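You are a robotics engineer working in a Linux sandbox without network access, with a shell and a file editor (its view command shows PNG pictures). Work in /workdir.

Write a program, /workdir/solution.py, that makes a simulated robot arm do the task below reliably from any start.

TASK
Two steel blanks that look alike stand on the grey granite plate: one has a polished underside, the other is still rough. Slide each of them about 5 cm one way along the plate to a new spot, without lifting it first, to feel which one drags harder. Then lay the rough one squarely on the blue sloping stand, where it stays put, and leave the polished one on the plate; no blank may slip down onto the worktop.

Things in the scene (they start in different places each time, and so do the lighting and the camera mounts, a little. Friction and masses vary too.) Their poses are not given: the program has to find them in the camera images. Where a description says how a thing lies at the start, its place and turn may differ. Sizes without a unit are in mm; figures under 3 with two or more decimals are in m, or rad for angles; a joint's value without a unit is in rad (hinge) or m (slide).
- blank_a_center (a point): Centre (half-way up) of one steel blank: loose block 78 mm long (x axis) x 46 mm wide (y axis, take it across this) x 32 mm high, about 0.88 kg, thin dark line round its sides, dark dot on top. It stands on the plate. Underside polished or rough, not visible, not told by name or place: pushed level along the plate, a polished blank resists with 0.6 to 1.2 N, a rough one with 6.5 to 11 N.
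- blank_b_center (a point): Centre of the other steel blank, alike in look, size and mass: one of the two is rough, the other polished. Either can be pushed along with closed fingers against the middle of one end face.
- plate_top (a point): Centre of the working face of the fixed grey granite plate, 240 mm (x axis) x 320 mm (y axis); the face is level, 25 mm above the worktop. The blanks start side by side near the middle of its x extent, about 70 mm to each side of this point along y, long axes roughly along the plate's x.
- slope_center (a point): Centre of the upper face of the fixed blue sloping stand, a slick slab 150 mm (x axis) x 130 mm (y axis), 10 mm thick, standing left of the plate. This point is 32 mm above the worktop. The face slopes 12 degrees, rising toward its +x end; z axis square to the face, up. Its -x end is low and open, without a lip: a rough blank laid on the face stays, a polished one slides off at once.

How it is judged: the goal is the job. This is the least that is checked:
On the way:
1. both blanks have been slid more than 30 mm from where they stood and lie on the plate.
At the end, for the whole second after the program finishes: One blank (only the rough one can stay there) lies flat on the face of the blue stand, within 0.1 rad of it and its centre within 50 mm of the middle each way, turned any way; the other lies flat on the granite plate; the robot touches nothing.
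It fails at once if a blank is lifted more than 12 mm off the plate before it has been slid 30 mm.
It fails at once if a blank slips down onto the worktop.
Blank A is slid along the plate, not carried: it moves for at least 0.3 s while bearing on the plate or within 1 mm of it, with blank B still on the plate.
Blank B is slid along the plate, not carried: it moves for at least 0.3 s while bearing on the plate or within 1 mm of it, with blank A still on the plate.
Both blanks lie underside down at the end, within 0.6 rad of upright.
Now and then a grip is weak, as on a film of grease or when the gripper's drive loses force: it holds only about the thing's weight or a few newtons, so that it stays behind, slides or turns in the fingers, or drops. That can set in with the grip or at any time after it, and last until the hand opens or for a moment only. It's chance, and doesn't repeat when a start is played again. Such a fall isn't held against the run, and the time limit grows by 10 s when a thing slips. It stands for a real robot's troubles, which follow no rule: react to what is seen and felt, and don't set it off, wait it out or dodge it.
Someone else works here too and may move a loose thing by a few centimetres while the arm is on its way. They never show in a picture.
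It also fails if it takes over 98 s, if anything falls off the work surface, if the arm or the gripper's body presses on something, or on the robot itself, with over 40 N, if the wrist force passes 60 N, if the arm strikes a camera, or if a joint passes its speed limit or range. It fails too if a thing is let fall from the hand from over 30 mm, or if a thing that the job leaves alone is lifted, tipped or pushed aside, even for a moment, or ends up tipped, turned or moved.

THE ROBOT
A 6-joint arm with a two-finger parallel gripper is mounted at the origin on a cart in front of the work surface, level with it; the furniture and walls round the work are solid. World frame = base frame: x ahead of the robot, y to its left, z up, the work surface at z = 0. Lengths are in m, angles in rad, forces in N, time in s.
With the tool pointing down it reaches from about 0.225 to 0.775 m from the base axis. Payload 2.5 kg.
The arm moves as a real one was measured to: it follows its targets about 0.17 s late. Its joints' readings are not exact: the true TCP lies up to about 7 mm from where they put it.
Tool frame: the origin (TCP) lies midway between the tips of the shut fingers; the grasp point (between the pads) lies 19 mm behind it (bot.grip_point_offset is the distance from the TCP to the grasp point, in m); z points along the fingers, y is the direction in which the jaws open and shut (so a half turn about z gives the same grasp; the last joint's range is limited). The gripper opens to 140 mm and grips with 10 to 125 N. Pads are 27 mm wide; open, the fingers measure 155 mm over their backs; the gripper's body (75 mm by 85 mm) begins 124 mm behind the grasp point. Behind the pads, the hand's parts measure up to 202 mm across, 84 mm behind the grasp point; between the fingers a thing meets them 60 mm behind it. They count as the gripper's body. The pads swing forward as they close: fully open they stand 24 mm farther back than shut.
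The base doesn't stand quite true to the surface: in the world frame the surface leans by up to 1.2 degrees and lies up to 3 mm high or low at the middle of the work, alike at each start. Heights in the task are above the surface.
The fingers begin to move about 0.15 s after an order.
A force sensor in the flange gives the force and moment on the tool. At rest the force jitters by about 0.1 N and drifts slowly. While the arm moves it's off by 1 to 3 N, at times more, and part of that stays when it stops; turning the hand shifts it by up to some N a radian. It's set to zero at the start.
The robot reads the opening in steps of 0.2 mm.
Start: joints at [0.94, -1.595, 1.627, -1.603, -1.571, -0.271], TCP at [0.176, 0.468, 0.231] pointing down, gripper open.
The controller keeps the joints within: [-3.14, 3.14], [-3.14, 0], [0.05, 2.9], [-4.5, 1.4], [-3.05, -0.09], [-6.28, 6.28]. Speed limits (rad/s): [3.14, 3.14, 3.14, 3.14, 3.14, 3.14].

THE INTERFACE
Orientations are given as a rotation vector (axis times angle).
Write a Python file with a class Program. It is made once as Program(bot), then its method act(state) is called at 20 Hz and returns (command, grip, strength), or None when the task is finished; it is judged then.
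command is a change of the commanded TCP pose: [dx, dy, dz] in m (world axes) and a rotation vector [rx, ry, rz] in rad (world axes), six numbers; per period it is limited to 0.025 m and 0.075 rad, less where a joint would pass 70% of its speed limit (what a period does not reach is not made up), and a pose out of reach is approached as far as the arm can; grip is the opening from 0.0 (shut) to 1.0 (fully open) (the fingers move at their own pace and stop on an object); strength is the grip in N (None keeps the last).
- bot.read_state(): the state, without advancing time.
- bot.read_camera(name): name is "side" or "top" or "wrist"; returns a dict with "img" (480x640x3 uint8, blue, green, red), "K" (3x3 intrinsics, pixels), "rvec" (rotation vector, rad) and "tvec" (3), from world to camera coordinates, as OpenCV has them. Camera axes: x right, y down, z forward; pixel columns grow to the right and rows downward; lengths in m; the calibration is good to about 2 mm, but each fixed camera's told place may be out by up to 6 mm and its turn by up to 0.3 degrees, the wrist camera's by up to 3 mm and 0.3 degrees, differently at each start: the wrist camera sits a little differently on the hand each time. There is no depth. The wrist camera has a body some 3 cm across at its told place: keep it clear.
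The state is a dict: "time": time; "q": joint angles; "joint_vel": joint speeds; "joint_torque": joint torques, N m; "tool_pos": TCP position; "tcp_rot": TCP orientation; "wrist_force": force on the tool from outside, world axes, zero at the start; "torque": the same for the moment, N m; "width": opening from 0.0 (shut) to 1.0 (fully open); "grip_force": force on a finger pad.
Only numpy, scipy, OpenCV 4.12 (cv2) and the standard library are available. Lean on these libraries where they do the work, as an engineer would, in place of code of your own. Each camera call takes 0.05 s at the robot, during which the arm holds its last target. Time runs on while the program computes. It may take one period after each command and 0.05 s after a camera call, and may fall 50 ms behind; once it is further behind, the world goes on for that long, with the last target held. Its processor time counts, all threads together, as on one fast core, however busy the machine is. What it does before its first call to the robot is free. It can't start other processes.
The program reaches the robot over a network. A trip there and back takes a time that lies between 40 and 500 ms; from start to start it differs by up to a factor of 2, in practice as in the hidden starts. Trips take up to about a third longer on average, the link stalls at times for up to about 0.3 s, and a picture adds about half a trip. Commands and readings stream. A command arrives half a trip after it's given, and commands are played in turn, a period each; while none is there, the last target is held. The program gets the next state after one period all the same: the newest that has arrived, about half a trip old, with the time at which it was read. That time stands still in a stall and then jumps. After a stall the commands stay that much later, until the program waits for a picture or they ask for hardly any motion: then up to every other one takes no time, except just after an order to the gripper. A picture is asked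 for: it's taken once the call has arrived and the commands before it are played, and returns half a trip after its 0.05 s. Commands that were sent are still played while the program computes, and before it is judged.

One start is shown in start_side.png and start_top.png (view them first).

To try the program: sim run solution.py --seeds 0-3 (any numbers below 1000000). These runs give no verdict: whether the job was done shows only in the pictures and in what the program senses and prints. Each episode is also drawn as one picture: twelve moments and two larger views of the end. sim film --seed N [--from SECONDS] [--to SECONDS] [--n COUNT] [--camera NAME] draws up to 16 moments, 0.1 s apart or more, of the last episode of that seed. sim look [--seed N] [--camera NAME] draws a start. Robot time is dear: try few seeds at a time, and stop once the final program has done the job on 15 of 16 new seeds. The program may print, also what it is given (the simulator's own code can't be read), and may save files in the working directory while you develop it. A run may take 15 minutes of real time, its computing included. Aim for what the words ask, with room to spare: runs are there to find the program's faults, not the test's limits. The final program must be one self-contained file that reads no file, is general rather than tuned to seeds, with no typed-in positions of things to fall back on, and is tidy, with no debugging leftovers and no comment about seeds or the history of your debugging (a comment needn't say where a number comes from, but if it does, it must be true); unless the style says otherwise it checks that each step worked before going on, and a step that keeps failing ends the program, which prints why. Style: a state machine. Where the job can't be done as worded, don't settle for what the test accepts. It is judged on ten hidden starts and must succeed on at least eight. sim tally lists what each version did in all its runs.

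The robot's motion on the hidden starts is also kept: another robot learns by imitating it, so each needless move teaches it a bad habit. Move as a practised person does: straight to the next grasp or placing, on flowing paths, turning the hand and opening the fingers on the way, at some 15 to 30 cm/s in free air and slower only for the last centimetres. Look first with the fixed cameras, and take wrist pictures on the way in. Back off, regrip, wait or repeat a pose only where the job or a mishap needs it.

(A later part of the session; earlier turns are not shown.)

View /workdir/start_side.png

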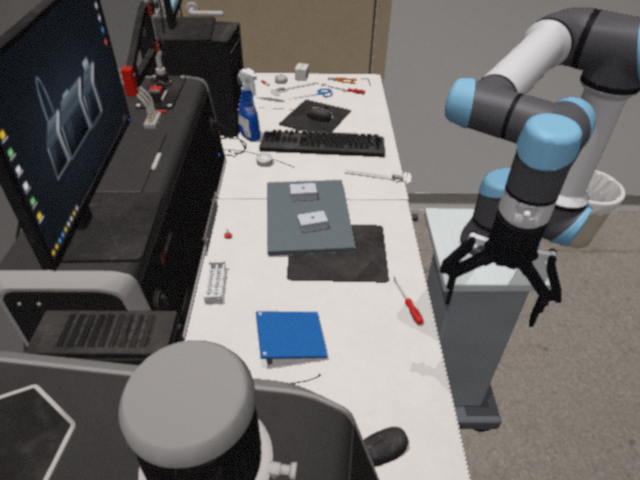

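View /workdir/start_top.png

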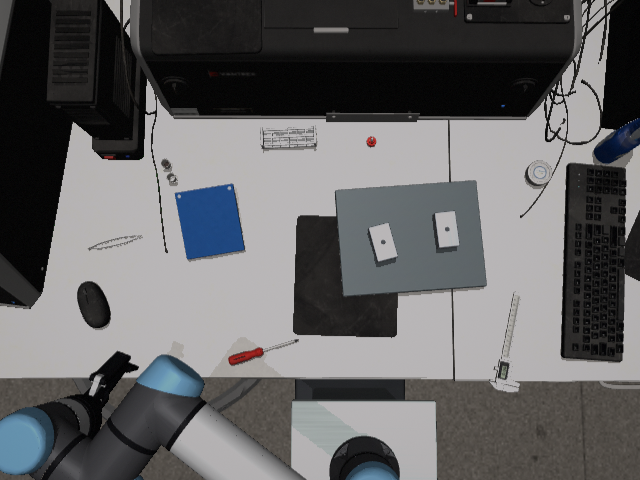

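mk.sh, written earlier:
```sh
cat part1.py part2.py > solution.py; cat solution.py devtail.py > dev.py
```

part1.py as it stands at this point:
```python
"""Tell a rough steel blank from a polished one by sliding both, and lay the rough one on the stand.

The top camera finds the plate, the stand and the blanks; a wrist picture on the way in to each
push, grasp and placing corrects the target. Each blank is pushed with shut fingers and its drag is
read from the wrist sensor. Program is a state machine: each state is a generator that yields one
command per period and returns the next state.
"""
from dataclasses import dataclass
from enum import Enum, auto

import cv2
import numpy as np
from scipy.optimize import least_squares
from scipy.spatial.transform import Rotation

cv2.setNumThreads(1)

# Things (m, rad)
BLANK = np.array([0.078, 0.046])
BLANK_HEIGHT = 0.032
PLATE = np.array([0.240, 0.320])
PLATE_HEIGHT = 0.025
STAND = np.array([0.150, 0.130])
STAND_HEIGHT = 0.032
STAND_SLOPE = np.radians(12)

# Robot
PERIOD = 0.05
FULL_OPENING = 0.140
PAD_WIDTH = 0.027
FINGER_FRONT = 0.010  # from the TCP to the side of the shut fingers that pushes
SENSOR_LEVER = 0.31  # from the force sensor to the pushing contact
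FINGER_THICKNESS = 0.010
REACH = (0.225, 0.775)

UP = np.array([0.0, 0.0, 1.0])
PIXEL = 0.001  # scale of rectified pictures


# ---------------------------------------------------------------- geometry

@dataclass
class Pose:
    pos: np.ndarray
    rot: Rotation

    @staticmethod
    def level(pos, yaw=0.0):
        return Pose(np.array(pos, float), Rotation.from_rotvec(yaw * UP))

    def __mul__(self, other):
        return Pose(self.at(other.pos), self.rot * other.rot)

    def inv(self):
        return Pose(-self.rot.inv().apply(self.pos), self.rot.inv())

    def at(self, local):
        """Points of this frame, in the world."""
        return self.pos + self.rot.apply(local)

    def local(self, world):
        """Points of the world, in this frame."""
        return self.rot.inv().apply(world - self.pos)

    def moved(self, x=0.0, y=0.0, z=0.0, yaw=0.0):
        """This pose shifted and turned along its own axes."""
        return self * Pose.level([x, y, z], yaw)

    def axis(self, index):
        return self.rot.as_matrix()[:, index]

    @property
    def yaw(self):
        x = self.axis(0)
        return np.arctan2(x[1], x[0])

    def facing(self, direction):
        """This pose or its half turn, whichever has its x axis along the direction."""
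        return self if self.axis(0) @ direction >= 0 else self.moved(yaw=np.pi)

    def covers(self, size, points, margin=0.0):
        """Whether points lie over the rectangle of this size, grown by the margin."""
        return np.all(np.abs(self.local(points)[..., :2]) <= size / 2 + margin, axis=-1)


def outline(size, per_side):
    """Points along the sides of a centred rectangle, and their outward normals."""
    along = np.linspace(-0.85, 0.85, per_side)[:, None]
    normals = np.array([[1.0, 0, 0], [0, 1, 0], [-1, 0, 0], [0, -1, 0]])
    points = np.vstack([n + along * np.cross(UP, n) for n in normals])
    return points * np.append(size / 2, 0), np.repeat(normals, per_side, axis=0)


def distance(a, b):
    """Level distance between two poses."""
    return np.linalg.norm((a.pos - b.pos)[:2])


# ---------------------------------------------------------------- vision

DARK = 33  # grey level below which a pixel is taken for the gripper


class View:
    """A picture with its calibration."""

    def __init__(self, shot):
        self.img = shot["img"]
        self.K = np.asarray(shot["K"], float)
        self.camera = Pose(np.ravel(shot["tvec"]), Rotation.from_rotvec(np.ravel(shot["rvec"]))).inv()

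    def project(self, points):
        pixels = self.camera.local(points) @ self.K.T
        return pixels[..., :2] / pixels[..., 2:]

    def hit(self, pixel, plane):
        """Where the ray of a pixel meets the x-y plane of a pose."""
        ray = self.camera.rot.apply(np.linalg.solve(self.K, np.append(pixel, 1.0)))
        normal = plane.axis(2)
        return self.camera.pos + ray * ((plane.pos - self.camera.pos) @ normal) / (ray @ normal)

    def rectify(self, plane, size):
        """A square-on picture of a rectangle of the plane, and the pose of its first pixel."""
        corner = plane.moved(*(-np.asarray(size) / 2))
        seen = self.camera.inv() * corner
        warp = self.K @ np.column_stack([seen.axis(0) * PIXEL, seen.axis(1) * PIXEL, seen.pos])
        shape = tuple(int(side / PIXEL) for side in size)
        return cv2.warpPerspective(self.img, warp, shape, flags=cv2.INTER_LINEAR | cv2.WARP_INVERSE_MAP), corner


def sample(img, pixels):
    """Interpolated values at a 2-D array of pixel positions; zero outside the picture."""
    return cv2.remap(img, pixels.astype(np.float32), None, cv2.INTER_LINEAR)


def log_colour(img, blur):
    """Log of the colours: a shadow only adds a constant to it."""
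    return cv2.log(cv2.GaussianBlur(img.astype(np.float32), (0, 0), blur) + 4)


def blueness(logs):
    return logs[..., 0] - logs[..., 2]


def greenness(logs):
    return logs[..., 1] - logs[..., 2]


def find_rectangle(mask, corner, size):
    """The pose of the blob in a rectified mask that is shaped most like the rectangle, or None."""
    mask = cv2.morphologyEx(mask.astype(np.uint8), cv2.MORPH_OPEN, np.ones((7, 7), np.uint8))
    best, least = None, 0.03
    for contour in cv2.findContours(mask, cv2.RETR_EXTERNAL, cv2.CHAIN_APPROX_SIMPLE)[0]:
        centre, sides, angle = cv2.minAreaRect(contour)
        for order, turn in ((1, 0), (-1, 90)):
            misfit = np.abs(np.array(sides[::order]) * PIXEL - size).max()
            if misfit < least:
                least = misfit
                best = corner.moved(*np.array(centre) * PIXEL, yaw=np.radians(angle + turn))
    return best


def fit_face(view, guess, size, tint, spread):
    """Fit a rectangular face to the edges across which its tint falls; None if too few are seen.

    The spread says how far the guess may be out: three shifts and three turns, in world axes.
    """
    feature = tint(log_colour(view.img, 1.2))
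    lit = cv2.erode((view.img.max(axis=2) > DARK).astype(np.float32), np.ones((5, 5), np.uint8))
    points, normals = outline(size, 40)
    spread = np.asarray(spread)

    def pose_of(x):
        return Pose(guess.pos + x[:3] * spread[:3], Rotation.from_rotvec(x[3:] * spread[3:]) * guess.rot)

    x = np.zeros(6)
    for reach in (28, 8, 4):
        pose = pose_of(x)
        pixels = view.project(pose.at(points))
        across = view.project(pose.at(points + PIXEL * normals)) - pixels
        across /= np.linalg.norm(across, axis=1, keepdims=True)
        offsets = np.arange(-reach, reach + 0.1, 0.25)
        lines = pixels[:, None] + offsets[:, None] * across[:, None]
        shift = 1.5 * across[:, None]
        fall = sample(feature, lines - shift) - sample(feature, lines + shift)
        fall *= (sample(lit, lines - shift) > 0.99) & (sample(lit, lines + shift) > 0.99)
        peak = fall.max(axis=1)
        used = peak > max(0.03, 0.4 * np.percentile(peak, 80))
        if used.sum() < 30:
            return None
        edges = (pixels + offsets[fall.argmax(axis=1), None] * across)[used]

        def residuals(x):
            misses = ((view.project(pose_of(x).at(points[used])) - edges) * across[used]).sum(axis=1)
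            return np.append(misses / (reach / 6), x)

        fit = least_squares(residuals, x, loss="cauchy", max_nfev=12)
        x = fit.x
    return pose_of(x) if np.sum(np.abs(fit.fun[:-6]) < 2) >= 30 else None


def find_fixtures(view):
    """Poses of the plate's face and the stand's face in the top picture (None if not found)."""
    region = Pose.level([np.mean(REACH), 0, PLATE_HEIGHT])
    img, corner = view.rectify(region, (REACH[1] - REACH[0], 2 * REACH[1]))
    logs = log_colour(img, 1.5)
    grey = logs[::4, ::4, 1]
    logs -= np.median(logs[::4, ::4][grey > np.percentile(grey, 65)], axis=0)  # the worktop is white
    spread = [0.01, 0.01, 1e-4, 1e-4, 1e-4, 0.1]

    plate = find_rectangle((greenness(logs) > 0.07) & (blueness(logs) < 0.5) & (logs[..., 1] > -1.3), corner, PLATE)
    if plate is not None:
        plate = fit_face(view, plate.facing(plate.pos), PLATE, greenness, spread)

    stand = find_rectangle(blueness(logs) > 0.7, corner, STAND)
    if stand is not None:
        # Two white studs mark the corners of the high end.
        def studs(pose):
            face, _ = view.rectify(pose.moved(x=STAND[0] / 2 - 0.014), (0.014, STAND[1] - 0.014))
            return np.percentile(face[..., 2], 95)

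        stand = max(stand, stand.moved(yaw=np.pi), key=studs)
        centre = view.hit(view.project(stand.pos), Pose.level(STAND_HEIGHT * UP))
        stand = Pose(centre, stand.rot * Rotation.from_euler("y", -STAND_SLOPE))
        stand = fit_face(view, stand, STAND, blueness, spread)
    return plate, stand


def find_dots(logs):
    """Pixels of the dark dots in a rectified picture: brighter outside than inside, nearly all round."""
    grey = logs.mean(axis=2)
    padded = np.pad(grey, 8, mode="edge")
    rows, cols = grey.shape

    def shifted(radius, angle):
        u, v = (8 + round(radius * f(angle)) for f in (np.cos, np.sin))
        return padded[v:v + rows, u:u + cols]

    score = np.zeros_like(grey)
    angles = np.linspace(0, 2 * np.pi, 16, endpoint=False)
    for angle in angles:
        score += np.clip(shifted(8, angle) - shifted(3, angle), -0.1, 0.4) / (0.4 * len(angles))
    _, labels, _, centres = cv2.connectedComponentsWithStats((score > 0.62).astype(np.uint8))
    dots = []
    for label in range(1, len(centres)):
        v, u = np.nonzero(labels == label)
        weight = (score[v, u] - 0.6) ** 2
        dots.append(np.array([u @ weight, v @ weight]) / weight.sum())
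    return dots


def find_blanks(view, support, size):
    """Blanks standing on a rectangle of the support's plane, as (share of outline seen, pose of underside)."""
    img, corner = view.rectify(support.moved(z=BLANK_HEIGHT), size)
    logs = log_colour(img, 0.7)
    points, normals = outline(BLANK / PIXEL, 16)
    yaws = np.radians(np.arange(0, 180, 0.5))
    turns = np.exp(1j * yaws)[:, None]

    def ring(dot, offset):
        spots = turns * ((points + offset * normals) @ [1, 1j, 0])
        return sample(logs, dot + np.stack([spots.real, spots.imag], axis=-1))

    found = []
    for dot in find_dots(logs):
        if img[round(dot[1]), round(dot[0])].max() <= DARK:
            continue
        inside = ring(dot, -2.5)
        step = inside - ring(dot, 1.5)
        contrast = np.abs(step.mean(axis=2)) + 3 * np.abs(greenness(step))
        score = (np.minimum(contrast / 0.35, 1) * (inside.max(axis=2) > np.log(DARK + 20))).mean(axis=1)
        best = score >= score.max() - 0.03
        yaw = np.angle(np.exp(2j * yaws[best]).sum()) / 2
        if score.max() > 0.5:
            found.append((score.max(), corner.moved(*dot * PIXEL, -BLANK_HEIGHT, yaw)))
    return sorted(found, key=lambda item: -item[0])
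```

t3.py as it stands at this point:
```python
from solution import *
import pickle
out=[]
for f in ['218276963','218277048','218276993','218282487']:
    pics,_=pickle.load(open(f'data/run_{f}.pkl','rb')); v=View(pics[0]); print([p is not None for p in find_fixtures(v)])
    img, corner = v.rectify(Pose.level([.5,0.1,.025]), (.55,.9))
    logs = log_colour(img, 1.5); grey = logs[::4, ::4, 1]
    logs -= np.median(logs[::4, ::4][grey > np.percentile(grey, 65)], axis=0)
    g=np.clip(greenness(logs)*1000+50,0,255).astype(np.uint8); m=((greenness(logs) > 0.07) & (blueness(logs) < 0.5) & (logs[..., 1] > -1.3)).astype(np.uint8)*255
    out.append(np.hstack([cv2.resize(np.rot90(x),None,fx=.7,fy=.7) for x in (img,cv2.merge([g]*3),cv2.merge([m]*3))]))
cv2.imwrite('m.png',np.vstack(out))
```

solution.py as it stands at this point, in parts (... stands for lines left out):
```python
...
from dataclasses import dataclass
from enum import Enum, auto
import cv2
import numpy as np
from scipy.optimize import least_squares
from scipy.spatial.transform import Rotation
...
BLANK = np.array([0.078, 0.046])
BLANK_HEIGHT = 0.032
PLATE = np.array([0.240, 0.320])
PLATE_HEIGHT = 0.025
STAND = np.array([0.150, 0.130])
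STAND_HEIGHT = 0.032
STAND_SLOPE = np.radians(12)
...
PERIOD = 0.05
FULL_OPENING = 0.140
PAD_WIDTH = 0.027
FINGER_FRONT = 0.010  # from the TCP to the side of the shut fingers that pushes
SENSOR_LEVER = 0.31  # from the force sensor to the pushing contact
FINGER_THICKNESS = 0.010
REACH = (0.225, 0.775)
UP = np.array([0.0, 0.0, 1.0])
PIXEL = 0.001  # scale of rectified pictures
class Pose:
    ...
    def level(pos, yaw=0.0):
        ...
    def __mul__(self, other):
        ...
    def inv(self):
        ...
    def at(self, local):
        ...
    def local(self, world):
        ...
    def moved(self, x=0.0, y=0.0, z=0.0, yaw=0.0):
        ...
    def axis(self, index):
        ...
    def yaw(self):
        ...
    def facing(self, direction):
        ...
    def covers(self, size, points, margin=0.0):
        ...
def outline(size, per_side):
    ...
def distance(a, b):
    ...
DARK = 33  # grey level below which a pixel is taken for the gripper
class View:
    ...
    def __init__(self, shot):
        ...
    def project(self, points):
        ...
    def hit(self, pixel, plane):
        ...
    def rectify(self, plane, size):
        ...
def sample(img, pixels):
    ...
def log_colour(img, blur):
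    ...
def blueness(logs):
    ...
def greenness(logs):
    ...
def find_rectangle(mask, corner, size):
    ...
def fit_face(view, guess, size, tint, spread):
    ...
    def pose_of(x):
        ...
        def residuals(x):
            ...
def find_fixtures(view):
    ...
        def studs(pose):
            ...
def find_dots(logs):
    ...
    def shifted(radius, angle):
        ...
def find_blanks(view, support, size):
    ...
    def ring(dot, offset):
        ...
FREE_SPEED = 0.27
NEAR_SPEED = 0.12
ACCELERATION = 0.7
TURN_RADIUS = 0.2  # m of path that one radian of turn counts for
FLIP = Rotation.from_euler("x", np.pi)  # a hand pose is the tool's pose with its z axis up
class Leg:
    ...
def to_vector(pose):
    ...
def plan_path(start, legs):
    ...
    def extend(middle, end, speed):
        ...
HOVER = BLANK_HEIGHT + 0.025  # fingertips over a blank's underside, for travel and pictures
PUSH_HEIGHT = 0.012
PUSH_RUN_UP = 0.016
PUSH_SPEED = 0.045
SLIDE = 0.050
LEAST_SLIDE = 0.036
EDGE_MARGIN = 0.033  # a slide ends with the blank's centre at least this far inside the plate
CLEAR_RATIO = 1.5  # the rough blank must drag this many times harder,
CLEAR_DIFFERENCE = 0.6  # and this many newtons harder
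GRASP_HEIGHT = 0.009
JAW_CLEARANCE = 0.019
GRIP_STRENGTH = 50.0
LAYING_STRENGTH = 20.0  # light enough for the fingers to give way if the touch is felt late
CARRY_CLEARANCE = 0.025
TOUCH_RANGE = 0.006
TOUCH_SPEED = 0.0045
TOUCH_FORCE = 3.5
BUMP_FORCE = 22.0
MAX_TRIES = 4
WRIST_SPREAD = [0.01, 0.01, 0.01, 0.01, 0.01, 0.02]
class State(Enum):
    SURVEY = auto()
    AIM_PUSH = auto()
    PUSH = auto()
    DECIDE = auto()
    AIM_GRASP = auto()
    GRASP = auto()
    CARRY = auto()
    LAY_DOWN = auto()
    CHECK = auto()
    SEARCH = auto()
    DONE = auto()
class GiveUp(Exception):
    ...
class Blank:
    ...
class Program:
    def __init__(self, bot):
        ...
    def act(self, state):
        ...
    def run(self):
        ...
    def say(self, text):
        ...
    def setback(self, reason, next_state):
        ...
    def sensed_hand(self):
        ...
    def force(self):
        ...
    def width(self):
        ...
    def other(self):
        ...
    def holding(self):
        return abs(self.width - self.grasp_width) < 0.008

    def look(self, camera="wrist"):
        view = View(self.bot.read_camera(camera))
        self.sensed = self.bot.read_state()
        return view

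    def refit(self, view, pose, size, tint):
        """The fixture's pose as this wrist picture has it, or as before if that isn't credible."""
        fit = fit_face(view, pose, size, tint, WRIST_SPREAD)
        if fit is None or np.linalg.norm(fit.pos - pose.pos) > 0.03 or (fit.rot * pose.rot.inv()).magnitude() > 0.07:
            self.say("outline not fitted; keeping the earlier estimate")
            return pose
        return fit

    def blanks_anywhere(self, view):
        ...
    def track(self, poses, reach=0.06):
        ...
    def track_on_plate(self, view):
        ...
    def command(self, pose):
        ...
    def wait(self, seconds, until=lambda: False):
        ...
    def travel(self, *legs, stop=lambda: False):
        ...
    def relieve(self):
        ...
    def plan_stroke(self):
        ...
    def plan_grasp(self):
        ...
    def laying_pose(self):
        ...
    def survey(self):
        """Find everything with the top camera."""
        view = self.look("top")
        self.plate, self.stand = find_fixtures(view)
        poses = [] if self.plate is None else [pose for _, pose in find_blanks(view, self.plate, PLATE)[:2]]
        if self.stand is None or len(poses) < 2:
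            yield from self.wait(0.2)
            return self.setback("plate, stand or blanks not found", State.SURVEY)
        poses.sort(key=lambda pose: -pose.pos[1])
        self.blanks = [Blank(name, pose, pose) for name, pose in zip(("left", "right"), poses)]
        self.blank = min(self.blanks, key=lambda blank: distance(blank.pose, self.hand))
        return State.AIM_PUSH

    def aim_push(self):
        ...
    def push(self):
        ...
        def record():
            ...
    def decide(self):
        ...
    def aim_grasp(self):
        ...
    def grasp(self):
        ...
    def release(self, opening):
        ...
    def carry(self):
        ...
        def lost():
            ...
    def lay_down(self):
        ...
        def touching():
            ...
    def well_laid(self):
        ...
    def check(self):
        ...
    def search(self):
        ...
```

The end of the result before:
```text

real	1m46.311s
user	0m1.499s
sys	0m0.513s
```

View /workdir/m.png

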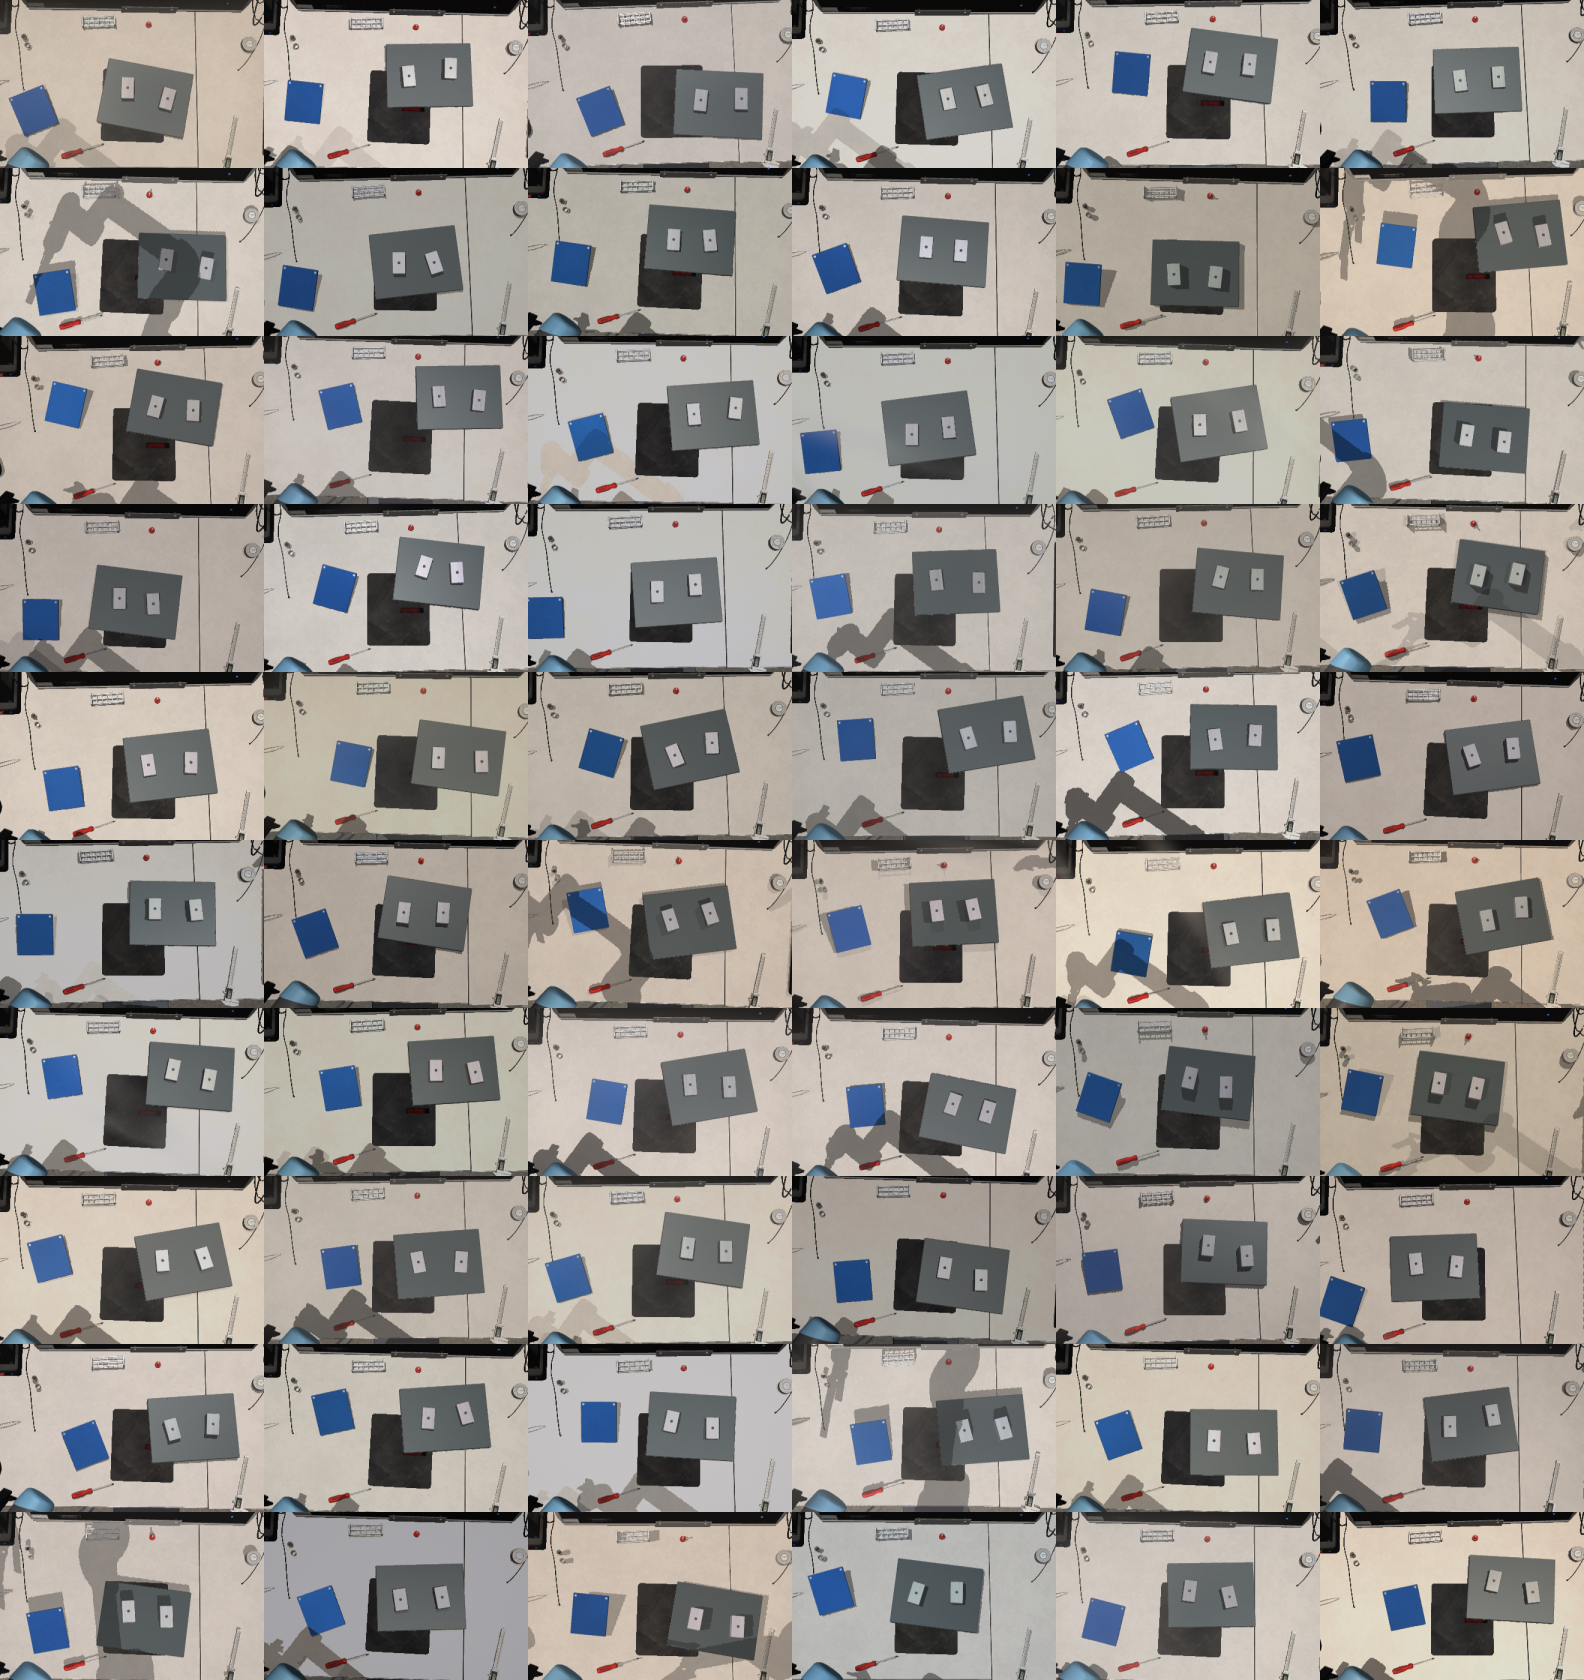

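```bash
cd /workdir; python3 - <<'E'
s=open('part1.py').read()
a=s.index("def blueness"); b=s.index("def find_dots")
s=s[:a]+'''def blueness(logs):
    return logs[..., 0] - logs[..., 2]


def contrast(step):
    """Size of a step in log colour, with a change of hue counting extra."""
    return np.abs(step.mean(axis=-1)) + 2 * np.abs(step[..., 1] - step[..., 2])


def fit_face(view, guess, size, strength, spread):
    """Fit a rectangular face to its edges in a picture; None if too few are seen.

    strength rates the step in log colour from outside to inside. The spread says how far the guess
    may be out: three shifts and three turns, in world axes.
    """
    logs = log_colour(view.img, 1.0)
    lit = cv2.erode((view.img.max(axis=2) > DARK).astype(np.float32), np.ones((5, 5), np.uint8))
    points, normals = outline(size, 40)
    spread = np.asarray(spread)

    def pose_of(x):
        return Pose(guess.pos + x[:3] * spread[:3], Rotation.from_rotvec(x[3:] * spread[3:]) * guess.rot)

    x = np.zeros(6)
    for reach in (24, 10, 5):
        pose = pose_of(x)
        pixels = view.project(pose.at(points))
        across = view.project(pose.at(points + PIXEL * normals)) - pixels
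        across /= np.linalg.norm(across, axis=1, keepdims=True)
        offsets = np.arange(-reach, reach + 0.1, 0.25)
        inner, outer = (pixels[:, None] + (offsets[:, None] + side) * across[:, None] for side in (-1.5, 1.5))
        steps = strength(sample(logs, inner) - sample(logs, outer))
        visible = (sample(lit, inner) > 0.99) & (sample(lit, outer) > 0.99)
        steps *= visible
        # The face ends at the innermost clear step: a stronger one farther out may be its shadow's.
        peaks = steps >= maximum_filter1d(steps, 21, axis=1)
        peaks &= steps > np.maximum(0.1, 0.25 * steps.max(axis=1, keepdims=True))
        peaks &= minimum_filter1d(visible, 7, axis=1, mode="constant")
        used = peaks.any(axis=1)
        if used.sum() < 30:
            return None
        edges = (pixels + offsets[peaks.argmax(axis=1), None] * across)[used]

        def residuals(x):
            misses = ((view.project(pose_of(x).at(points[used])) - edges) * across[used]).sum(axis=1)
            return np.append(misses / (reach / 8), x)

        fit = least_squares(residuals, x, loss="cauchy", max_nfev=20)
        x = fit.x
    return pose_of(x) if np.sum(np.abs(fit.fun[:-6]) < 2) >= 30 else None


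def find_plate(view, left, right):
    """The plate's face: the best-fitting outline about the two blanks that stand on it."""
    dx, dy, _ = left.pos - right.pos
    play = 0.04
    best, best_score = None, 0.0
    for yaw in np.arctan2(-dx, dy) + np.radians(np.arange(-24, 25, 1.5)):
        img, corner = view.rectify(Pose.level((left.pos + right.pos) / 2, yaw), PLATE + 2 * play)
        logs = log_colour(img, 1.0)
        (length, width), n = np.round(PLATE / PIXEL).astype(int), round(2 * play / PIXEL) - 6
        ends = cv2.blur(np.minimum(contrast(logs[:, 4:] - logs[:, :-4]), 0.25), (1, width))
        sides = cv2.blur(np.minimum(contrast(logs[4:] - logs[:-4]), 0.25), (length, 1))
        ends, sides = ends[2 + width // 2:][:n], sides[:, 2 + length // 2:][:, :n]
        score = ends[:, :n] + ends[:, length:length + n] + sides[:n] + sides[width:width + n]
        _, top, _, spot = cv2.minMaxLoc(score)
        if top > best_score:
            best, best_score = corner.moved(*((np.array(spot) + 2) * PIXEL + PLATE / 2)), top
    return best if best_score > 0.55 else None


def find_stand(view, region, size):
    """The stand's face: the blue rectangle of its size, rising toward the end with two white studs."""
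    img, corner = view.rectify(region, size)
    logs = log_colour(img, 1.5)
    grey = logs[::4, ::4, 1]
    white = np.median(logs[::4, ::4][grey > np.percentile(grey, 65)], axis=0)
    mask = cv2.morphologyEx((blueness(logs - white) > 0.42).astype(np.uint8), cv2.MORPH_OPEN, np.ones((7, 7)))
    guess, least = None, 0.025
    for contour in cv2.findContours(mask, cv2.RETR_EXTERNAL, cv2.CHAIN_APPROX_SIMPLE)[0]:
        centre, sides, angle = cv2.minAreaRect(contour)
        misfit = np.abs(np.sort(sides) * PIXEL - np.sort(STAND)).max()
        if misfit < least:
            guess, least = corner.moved(*np.array(centre) * PIXEL, yaw=np.radians(angle + 90 * (sides[0] < sides[1]))), misfit
    if guess is None:
        return None

    def studs(pose):
        end, _ = view.rectify(pose.moved(x=STAND[0] / 2 - 0.016), (0.016, STAND[1] - 0.014))
        blue = blueness(log_colour(end, 1.0))
        return np.median(blue) - np.percentile(blue, 2)

    guess = max(guess, guess.moved(yaw=np.pi), key=studs)
    guess = guess * Pose(np.zeros(3), Rotation.from_euler("y", -STAND_SLOPE))
    return fit_face(view, guess, STAND, blueness, [0.01, 0.01, 1e-4, 1e-4, 1e-4, 0.1])


'''+s[b:]
s=s.replace('''        step = inside - ring(dot, 1.5)
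        contrast = np.abs(step.mean(axis=2)) + 3 * np.abs(greenness(step))
        score = (np.minimum(contrast / 0.35, 1) * (inside''','''        edge = np.minimum(contrast(inside - ring(dot, 1.5)) / 0.25, 1)
        score = (edge * (inside''')
s=s.replace("from scipy.optimize","from scipy.ndimage import maximum_filter1d, minimum_filter1d\nfrom scipy.optimize")
s=s.replace("-0.1, 0.4) / (0.4 *","-0.1, 0.3) / (0.3 *")
open('part1.py','w').write(s)
s=open('part2.py').read()
s=s.replace("PLATE, greenness","PLATE, contrast").replace("size, tint)","size, strength)").replace("size, tint, WRIST","size, strength, WRIST")
a=s.index("        self.plate, self.stand = find_fixtures"); b=s.index("        self.blanks = [Blank(")
s=s[:a]+'''        middle, size = np.array([np.mean(REACH), 0, 0]), (REACH[1] - REACH[0], 2 * REACH[1])
        self.stand = find_stand(view, Pose.level(middle + STAND_HEIGHT * UP), size)
        poses = [pose for _, pose in find_blanks(view, Pose.level(middle + PLATE_HEIGHT * UP), size)]
        pair = next((pair for pair in combinations(poses, 2) if 0.09 < distance(*pair) < 0.2), None)
        poses = sorted(pair or [], key=lambda pose: -pose.pos[1])
        self.plate = find_plate(view, *poses) if poses else None
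        if self.stand is None or self.plate is None:
            yield from self.wait(0.2)
            return self.setback("plate, stand or blanks not found", State.SURVEY)
'''+s[b:]
open('part2.py','w').write(s)
E
sed -i 's/^from enum import Enum, auto/&\nfrom itertools import combinations/' part1.py; sh mk.sh
cat > t4.py <<'E'
from solution import *
import pickle,glob,time
cal=pickle.load(open('data/run_218276963.pkl','rb'))[0][0]
shots=[dict(cal,img=cv2.imread(f'tops/{i}.png')) for i in range(100,160)]+[pickle.load(open(f'data/run_{f}.pkl','rb'))[0][0] for f in ['218276963','218277048','218276993','218282487','218277087','218282750']]
out=[]
def draw(im,v,p,size,c):
    q=v.project(p.at(np.array([[1,1,0],[-1,1,0],[-1,-1,0],[1,-1,0]])*np.append(size/2,0)))
    cv2.polylines(im,[(q*16).astype(np.int32)],size is not STAND,c,1,cv2.LINE_AA,4)
for i,sh in enumerate(shots):
    v=View(sh); t=time.process_time(); middle, size = np.array([.5, 0, 0]), (.55,1.55)
    st=find_stand(v, Pose.level(middle + STAND_HEIGHT * UP), size);t1=time.process_time()
    b=find_blanks(v, Pose.level(middle + PLATE_HEIGHT * UP), size);t2=time.process_time()
    pair=next((pair for pair in combinations([p for _,p in b], 2) if 0.09 < distance(*pair) < 0.2), None)
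    pair=sorted(pair or [], key=lambda pose: -pose.pos[1]); pl=find_plate(v,*pair) if pair else None
    print(i,st and round(np.degrees(st.yaw)),[round(float(q),2) for q,_ in b][:5],pl and [(pl.local(p.pos)[:2]*1e3).round().tolist() for p in pair],pl and pl.pos.round(2),np.round([t1-t,t2-t1,time.process_time()-t2],2))
    im=v.img.copy()
    for p,s in [(st,STAND),(pl,PLATE)]+[(p.moved(z=.032),BLANK) for p in pair]:
        if p: draw(im,v,p,s,(0,0,255))
    out.append(cv2.resize(im[110:370,120:560],None,fx=.7,fy=.7,interpolation=3))
cv2.imwrite('m.png',np.vstack([np.hstack(out[i:i+6]) for i in range(0,66,6)]))
E
python3 t4.py
```

View /workdir/m.png

```text
0 20 [1.0, 1.0, 0.81, 0.69, 0.61] [[20.0, 71.0], [8.0, -75.0]] [0.46 0.01 0.02] [0.06 0.59 0.18]
1 -8 [1.0, 1.0, 0.68, 0.66, 0.66] [[-6.0, 72.0], [22.0, -76.0]] [ 0.54 -0.06  0.02] [0.05 0.79 0.18]
2 20 [1.0, 1.0, 0.76, 0.64, 0.61] [[10.0, 70.0], [22.0, -74.0]] [ 0.43 -0.15  0.02] [0.05 0.54 0.19]
3 -13 [1.0, 1.0, 0.7, 0.68, 0.63] [[15.0, 61.0], [9.0, -69.0]] [ 0.44 -0.09  0.02] [0.05 0.75 0.19]
4 -8 [1.0, 1.0, 0.68, 0.62, 0.58] [[-5.0, 77.0], [5.0, -63.0]] [ 0.58 -0.1   0.02] [0.04 0.73 0.19]
5 -2 [1.0, 1.0, 0.83, 0.69, 0.61] [[-4.0, 60.0], [6.0, -76.0]] [ 0.52 -0.03  0.02] [0.04 0.79 0.18]
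6 6 [1.0, 0.99, 0.69, 0.68, 0.58] [[20.0, 63.0], [-6.0, -79.0]] [ 0.45 -0.12  0.02] [0.04 0.58 0.18]
7 -11 [1.0, 1.0, 0.72, 0.58] [[0.0, 63.0], [-12.0, -61.0]] [ 0.47 -0.01  0.02] [0.05 0.72 0.18]
8 -10 [1.0, 1.0, 0.67, 0.6, 0.57] [[-9.0, 62.0], [1.0, -66.0]] [ 0.55 -0.06  0.02] [0.04 0.71 0.19]
9 18 [1.0, 1.0, 0.6, 0.58, 0.57] [[6.0, 64.0], [2.0, -60.0]] [ 0.51 -0.01  0.02] [0.04 0.72 0.18]
10 -7 [1.0, 1.0, 0.67, 0.59, 0.55] [[-10.0, 77.0], [-14.0, -69.0]] [0.44 0.03 0.02] [0.04 0.62 0.19]
11 -10 [1.0, 0.98, 0.65, 0.58, 0.54] [[12.0, 64.0], [-10.0, -76.0]] [ 0.56 -0.19  0.02] [0.04 0.63 0.19]
12 -16 [1.0, 1.0, 0.63, 0.62, 0.59] [[-15.0, 71.0], [-5.0, -63.0]] [ 0.55 -0.1   0.02] [0.05 0.65 0.19]
13 12 [1.0, 1.0, 0.69, 0.66, 0.65] [[-3.0, 76.0], [-17.0, -66.0]] [ 0.59 -0.18  0.02] [0.05 0.64 0.19]
14 12 [1.0, 1.0, 0.71, 0.5] [[4.0, 73.0], [16.0, -77.0]] [ 0.52 -0.14  0.02] [0.05 0.74 0.18]
15 4 [1.0, 1.0, 0.65, 0.56, 0.53] [[-18.0, 63.0], [-12.0, -69.0]] [0.48 0.04 0.02] [0.04 0.73 0.2 ]
16 17 [1.0, 1.0, 0.64, 0.56, 0.56] [[-0.0, 72.0], [-8.0, -70.0]] [ 0.5  -0.06  0.02] [0.04 0.49 0.19]
17 5 [1.0, 1.0, 0.67, 0.6, 0.56] [[-3.0, 65.0], [-13.0, -67.0]] [ 0.45 -0.06  0.02] [0.05 0.66 0.2 ]
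18 -3 [1.0, 1.0, 0.7, 0.55, 0.54] [[2.0, 58.0], [-2.0, -62.0]] [0.46 0.05 0.02] [0.05 0.67 0.2 ]
19 -18 [1.0, 1.0, 0.69, 0.68, 0.58] [[11.0, 60.0], [5.0, -60.0]] [ 0.56 -0.1   0.02] [0.05 0.73 0.2 ]
20 -1 [1.0, 1.0, 0.7, 0.67, 0.57] [[4.0, 69.0], [18.0, -67.0]] [ 0.49 -0.    0.02] [0.05 0.83 0.2 ]
21 8 [1.0, 1.0, 0.71, 0.63, 0.62] None None [0.05 0.51 0.19]
22 -12 [1.0, 1.0, 0.85, 0.68, 0.67] [[13.0, 69.0], [17.0, -61.0]] [ 0.52 -0.13  0.02] [0.04 0.61 0.18]
23 17 [1.0, 1.0, 0.67, 0.65, 0.62] [[-13.0, 76.0], [13.0, -62.0]] [ 0.55 -0.11  0.02] [0.04 0.55 0.19]
24 6 [1.0, 1.0, 0.73, 0.65, 0.64] [[7.0, 80.0], [-1.0, -70.0]] [ 0.47 -0.08  0.02] [0.04 0.73 0.19]
25 -13 [1.0, 1.0, 0.56, 0.55, 0.54] [[-16.0, 77.0], [-8.0, -77.0]] [ 0.5  -0.17  0.02] [0.05 0.51 0.19]
26 -19 [1.0, 1.0, 0.89, 0.8, 0.78] [[-14.0, 62.0], [0.0, -78.0]] [ 0.53 -0.05  0.02] [0.04 0.71 0.19]
27 2 [1.0, 1.0] [[-8.0, 72.0], [-8.0, -80.0]] [ 0.58 -0.17  0.02] [0.05 0.5  0.19]
28 22 [1.0, 1.0, 0.63, 0.55, 0.53] [[-15.0, 72.0], [1.0, -72.0]] [ 0.58 -0.11  0.02] [0.04 0.66 0.19]
29 10 [1.0, 1.0, 0.76, 0.57, 0.55] [[13.0, 75.0], [17.0, -75.0]] [ 0.5  -0.09  0.02] [0.05 0.75 0.19]
30 -2 [1.0, 1.0, 0.65, 0.6, 0.6] [[10.0, 67.0], [10.0, -79.0]] [ 0.55 -0.09  0.02] [0.04 0.85 0.2 ]
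31 17 [1.0, 1.0, 0.75, 0.7] [[-15.0, 80.0], [7.0, -58.0]] [ 0.55 -0.05  0.02] [0.05 0.8  0.2 ]
32 8 [1.0, 1.0, 0.72, 0.68, 0.64] [[14.0, 68.0], [18.0, -76.0]] [ 0.52 -0.05  0.02] [0.05 0.73 0.21]
33 12 [1.0, 1.0, 0.58, 0.58, 0.58] [[5.0, 63.0], [5.0, -67.0]] [ 0.55 -0.05  0.02] [0.05 0.67 0.21]
34 -12 [1.0, 1.0, 0.71, 0.65, 0.64] [[-8.0, 77.0], [-12.0, -73.0]] [ 0.48 -0.17  0.02] [0.05 0.61 0.21]
35 19 [1.0, 1.0, 0.77, 0.65, 0.63] [[-9.0, 67.0], [15.0, -63.0]] [ 0.54 -0.13  0.02] [0.05 0.59 0.2 ]
36 6 [1.0, 1.0, 0.63, 0.56, 0.55] [[13.0, 69.0], [-11.0, -63.0]] [ 0.56 -0.16  0.02] [0.05 0.87 0.2 ]
37 7 [1.0, 1.0, 0.87, 0.79, 0.68] [[-1.0, 69.0], [-15.0, -71.0]] [ 0.58 -0.16  0.02] [0.05 0.78 0.2 ]
38 -12 [1.0, 1.0, 0.54, 0.53, 0.51] [[16.0, 70.0], [-16.0, -66.0]] [ 0.53 -0.12  0.02] [0.05 0.45 0.2 ]
39 4 [1.0, 1.0, 0.8, 0.68, 0.65] [[18.0, 62.0], [14.0, -64.0]] [ 0.43 -0.1   0.02] [0.05 0.63 0.2 ]
40 -21 [1.0, 1.0, 0.61, 0.56, 0.55] [[5.0, 71.0], [-13.0, -61.0]] [ 0.54 -0.02  0.02] [0.05 0.64 0.2 ]
41 -14 [1.0, 1.0, 0.7, 0.62, 0.62] [[2.0, 71.0], [2.0, -65.0]] [0.53 0.03 0.02] [0.05 0.7  0.2 ]
42 13 [1.0, 1.0, 0.72, 0.72, 0.6] [[12.0, 77.0], [-4.0, -71.0]] [ 0.5  -0.13  0.02] [0.04 0.65 0.2 ]
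43 6 [1.0, 1.0, 0.79, 0.59, 0.58] [[6.0, 76.0], [-2.0, -76.0]] [ 0.49 -0.1   0.02] [0.05 0.58 0.2 ]
44 14 [1.0, 1.0, 0.68, 0.64, 0.63] [[-8.0, 60.0], [-0.0, -76.0]] [ 0.55 -0.1   0.02] [0.05 0.65 0.2 ]
45 3 [1.0, 1.0, 0.54] [[15.0, 66.0], [-9.0, -66.0]] [ 0.45 -0.08  0.02] [0.05 0.72 0.21]
46 5 [1.0, 1.0, 0.66, 0.66, 0.61] [[18.0, 58.0], [-16.0, -80.0]] [ 0.54 -0.07  0.02] [0.06 0.84 0.2 ]
47 -22 [1.0, 1.0, 0.71, 0.68, 0.65] [[11.0, 64.0], [-3.0, -78.0]] [0.49 0.12 0.02] [0.05 0.86 0.2 ]
48 19 [1.0, 1.0, 0.58, 0.55, 0.52] [[-3.0, 80.0], [5.0, -66.0]] [ 0.51 -0.17  0.02] [0.06 0.81 0.2 ]
49 10 [1.0, 1.0, 0.73, 0.67, 0.65] [[-1.0, 64.0], [9.0, -70.0]] [ 0.54 -0.12  0.02] [0.05 0.74 0.2 ]
50 -2 [1.0, 1.0, 0.69, 0.65, 0.59] [[8.0, 75.0], [-8.0, -71.0]] [ 0.52 -0.06  0.02] [0.05 0.76 0.21]
51 7 [1.0, 1.0, 0.64, 0.59, 0.53] [[-1.0, 71.0], [-1.0, -69.0]] [ 0.5  -0.16  0.02] [0.05 0.52 0.21]
52 17 [1.0, 1.0, 0.57, 0.56, 0.55] [[1.0, 76.0], [-7.0, -66.0]] [ 0.46 -0.11  0.02] [0.05 0.65 0.2 ]
53 -8 [1.0, 1.0, 0.63, 0.54, 0.53] [[-3.0, 78.0], [17.0, -78.0]] [ 0.52 -0.01  0.02] [0.05 0.67 0.21]
54 8 [1.0, 1.0, 0.75, 0.7, 0.7] [[16.0, 60.0], [16.0, -74.0]] [0.43 0.01 0.02] [0.05 0.73 0.21]
55 18 [1.0, 1.0, 0.78, 0.57] [[-10.0, 75.0], [-6.0, -73.0]] [ 0.5  -0.03  0.02] [0.05 0.73 0.2 ]
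56 -8 [1.0, 1.0, 0.72, 0.7, 0.62] [[-11.0, 73.0], [-11.0, -77.0]] [ 0.42 -0.14  0.02] [0.06 0.58 0.2 ]
57 14 [1.0, 1.0, 0.79, 0.69, 0.68] [[-6.0, 79.0], [16.0, -63.0]] [0.51 0.01 0.02] [0.05 0.69 0.2 ]
58 -16 [1.0, 1.0, 0.71, 0.67, 0.67] [[10.0, 81.0], [-12.0, -59.0]] [ 0.51 -0.03  0.02] [0.05 0.72 0.21]
59 10 [1.0, 1.0, 0.71, 0.65, 0.63] [[22.0, 69.0], [-12.0, -71.0]] [ 0.53 -0.16  0.02] [0.05 0.88 0.2 ]
60 21 [1.0, 1.0, 0.73, 0.72, 0.61] [[5.0, 67.0], [15.0, -69.0]] [ 0.54 -0.05  0.02] [0.05 0.84 0.21]
61 -5 [1.0, 1.0, 0.66, 0.58, 0.56] [[-17.0, 68.0], [-17.0, -60.0]] [ 0.55 -0.06  0.02] [0.05 0.87 0.2 ]
62 -20 [1.0, 1.0, 0.64, 0.56, 0.54] [[21.0, 73.0], [9.0, -79.0]] [ 0.55 -0.16  0.02] [0.04 0.56 0.19]
63 -11 [1.0, 1.0, 0.68, 0.65, 0.62] [[15.0, 67.0], [-15.0, -71.0]] [ 0.46 -0.1   0.02] [0.04 0.75 0.2 ]
64 23 [1.0, 1.0, 0.75, 0.59, 0.58] [[-8.0, 77.0], [12.0, -71.0]] [ 0.46 -0.07  0.02] [0.05 0.76 0.2 ]
65 -8 [1.0, 1.0, 0.58, 0.55, 0.55] [[9.0, 78.0], [-19.0, -72.0]] [ 0.45 -0.11  0.02] [0.04 0.77 0.2 ]
```

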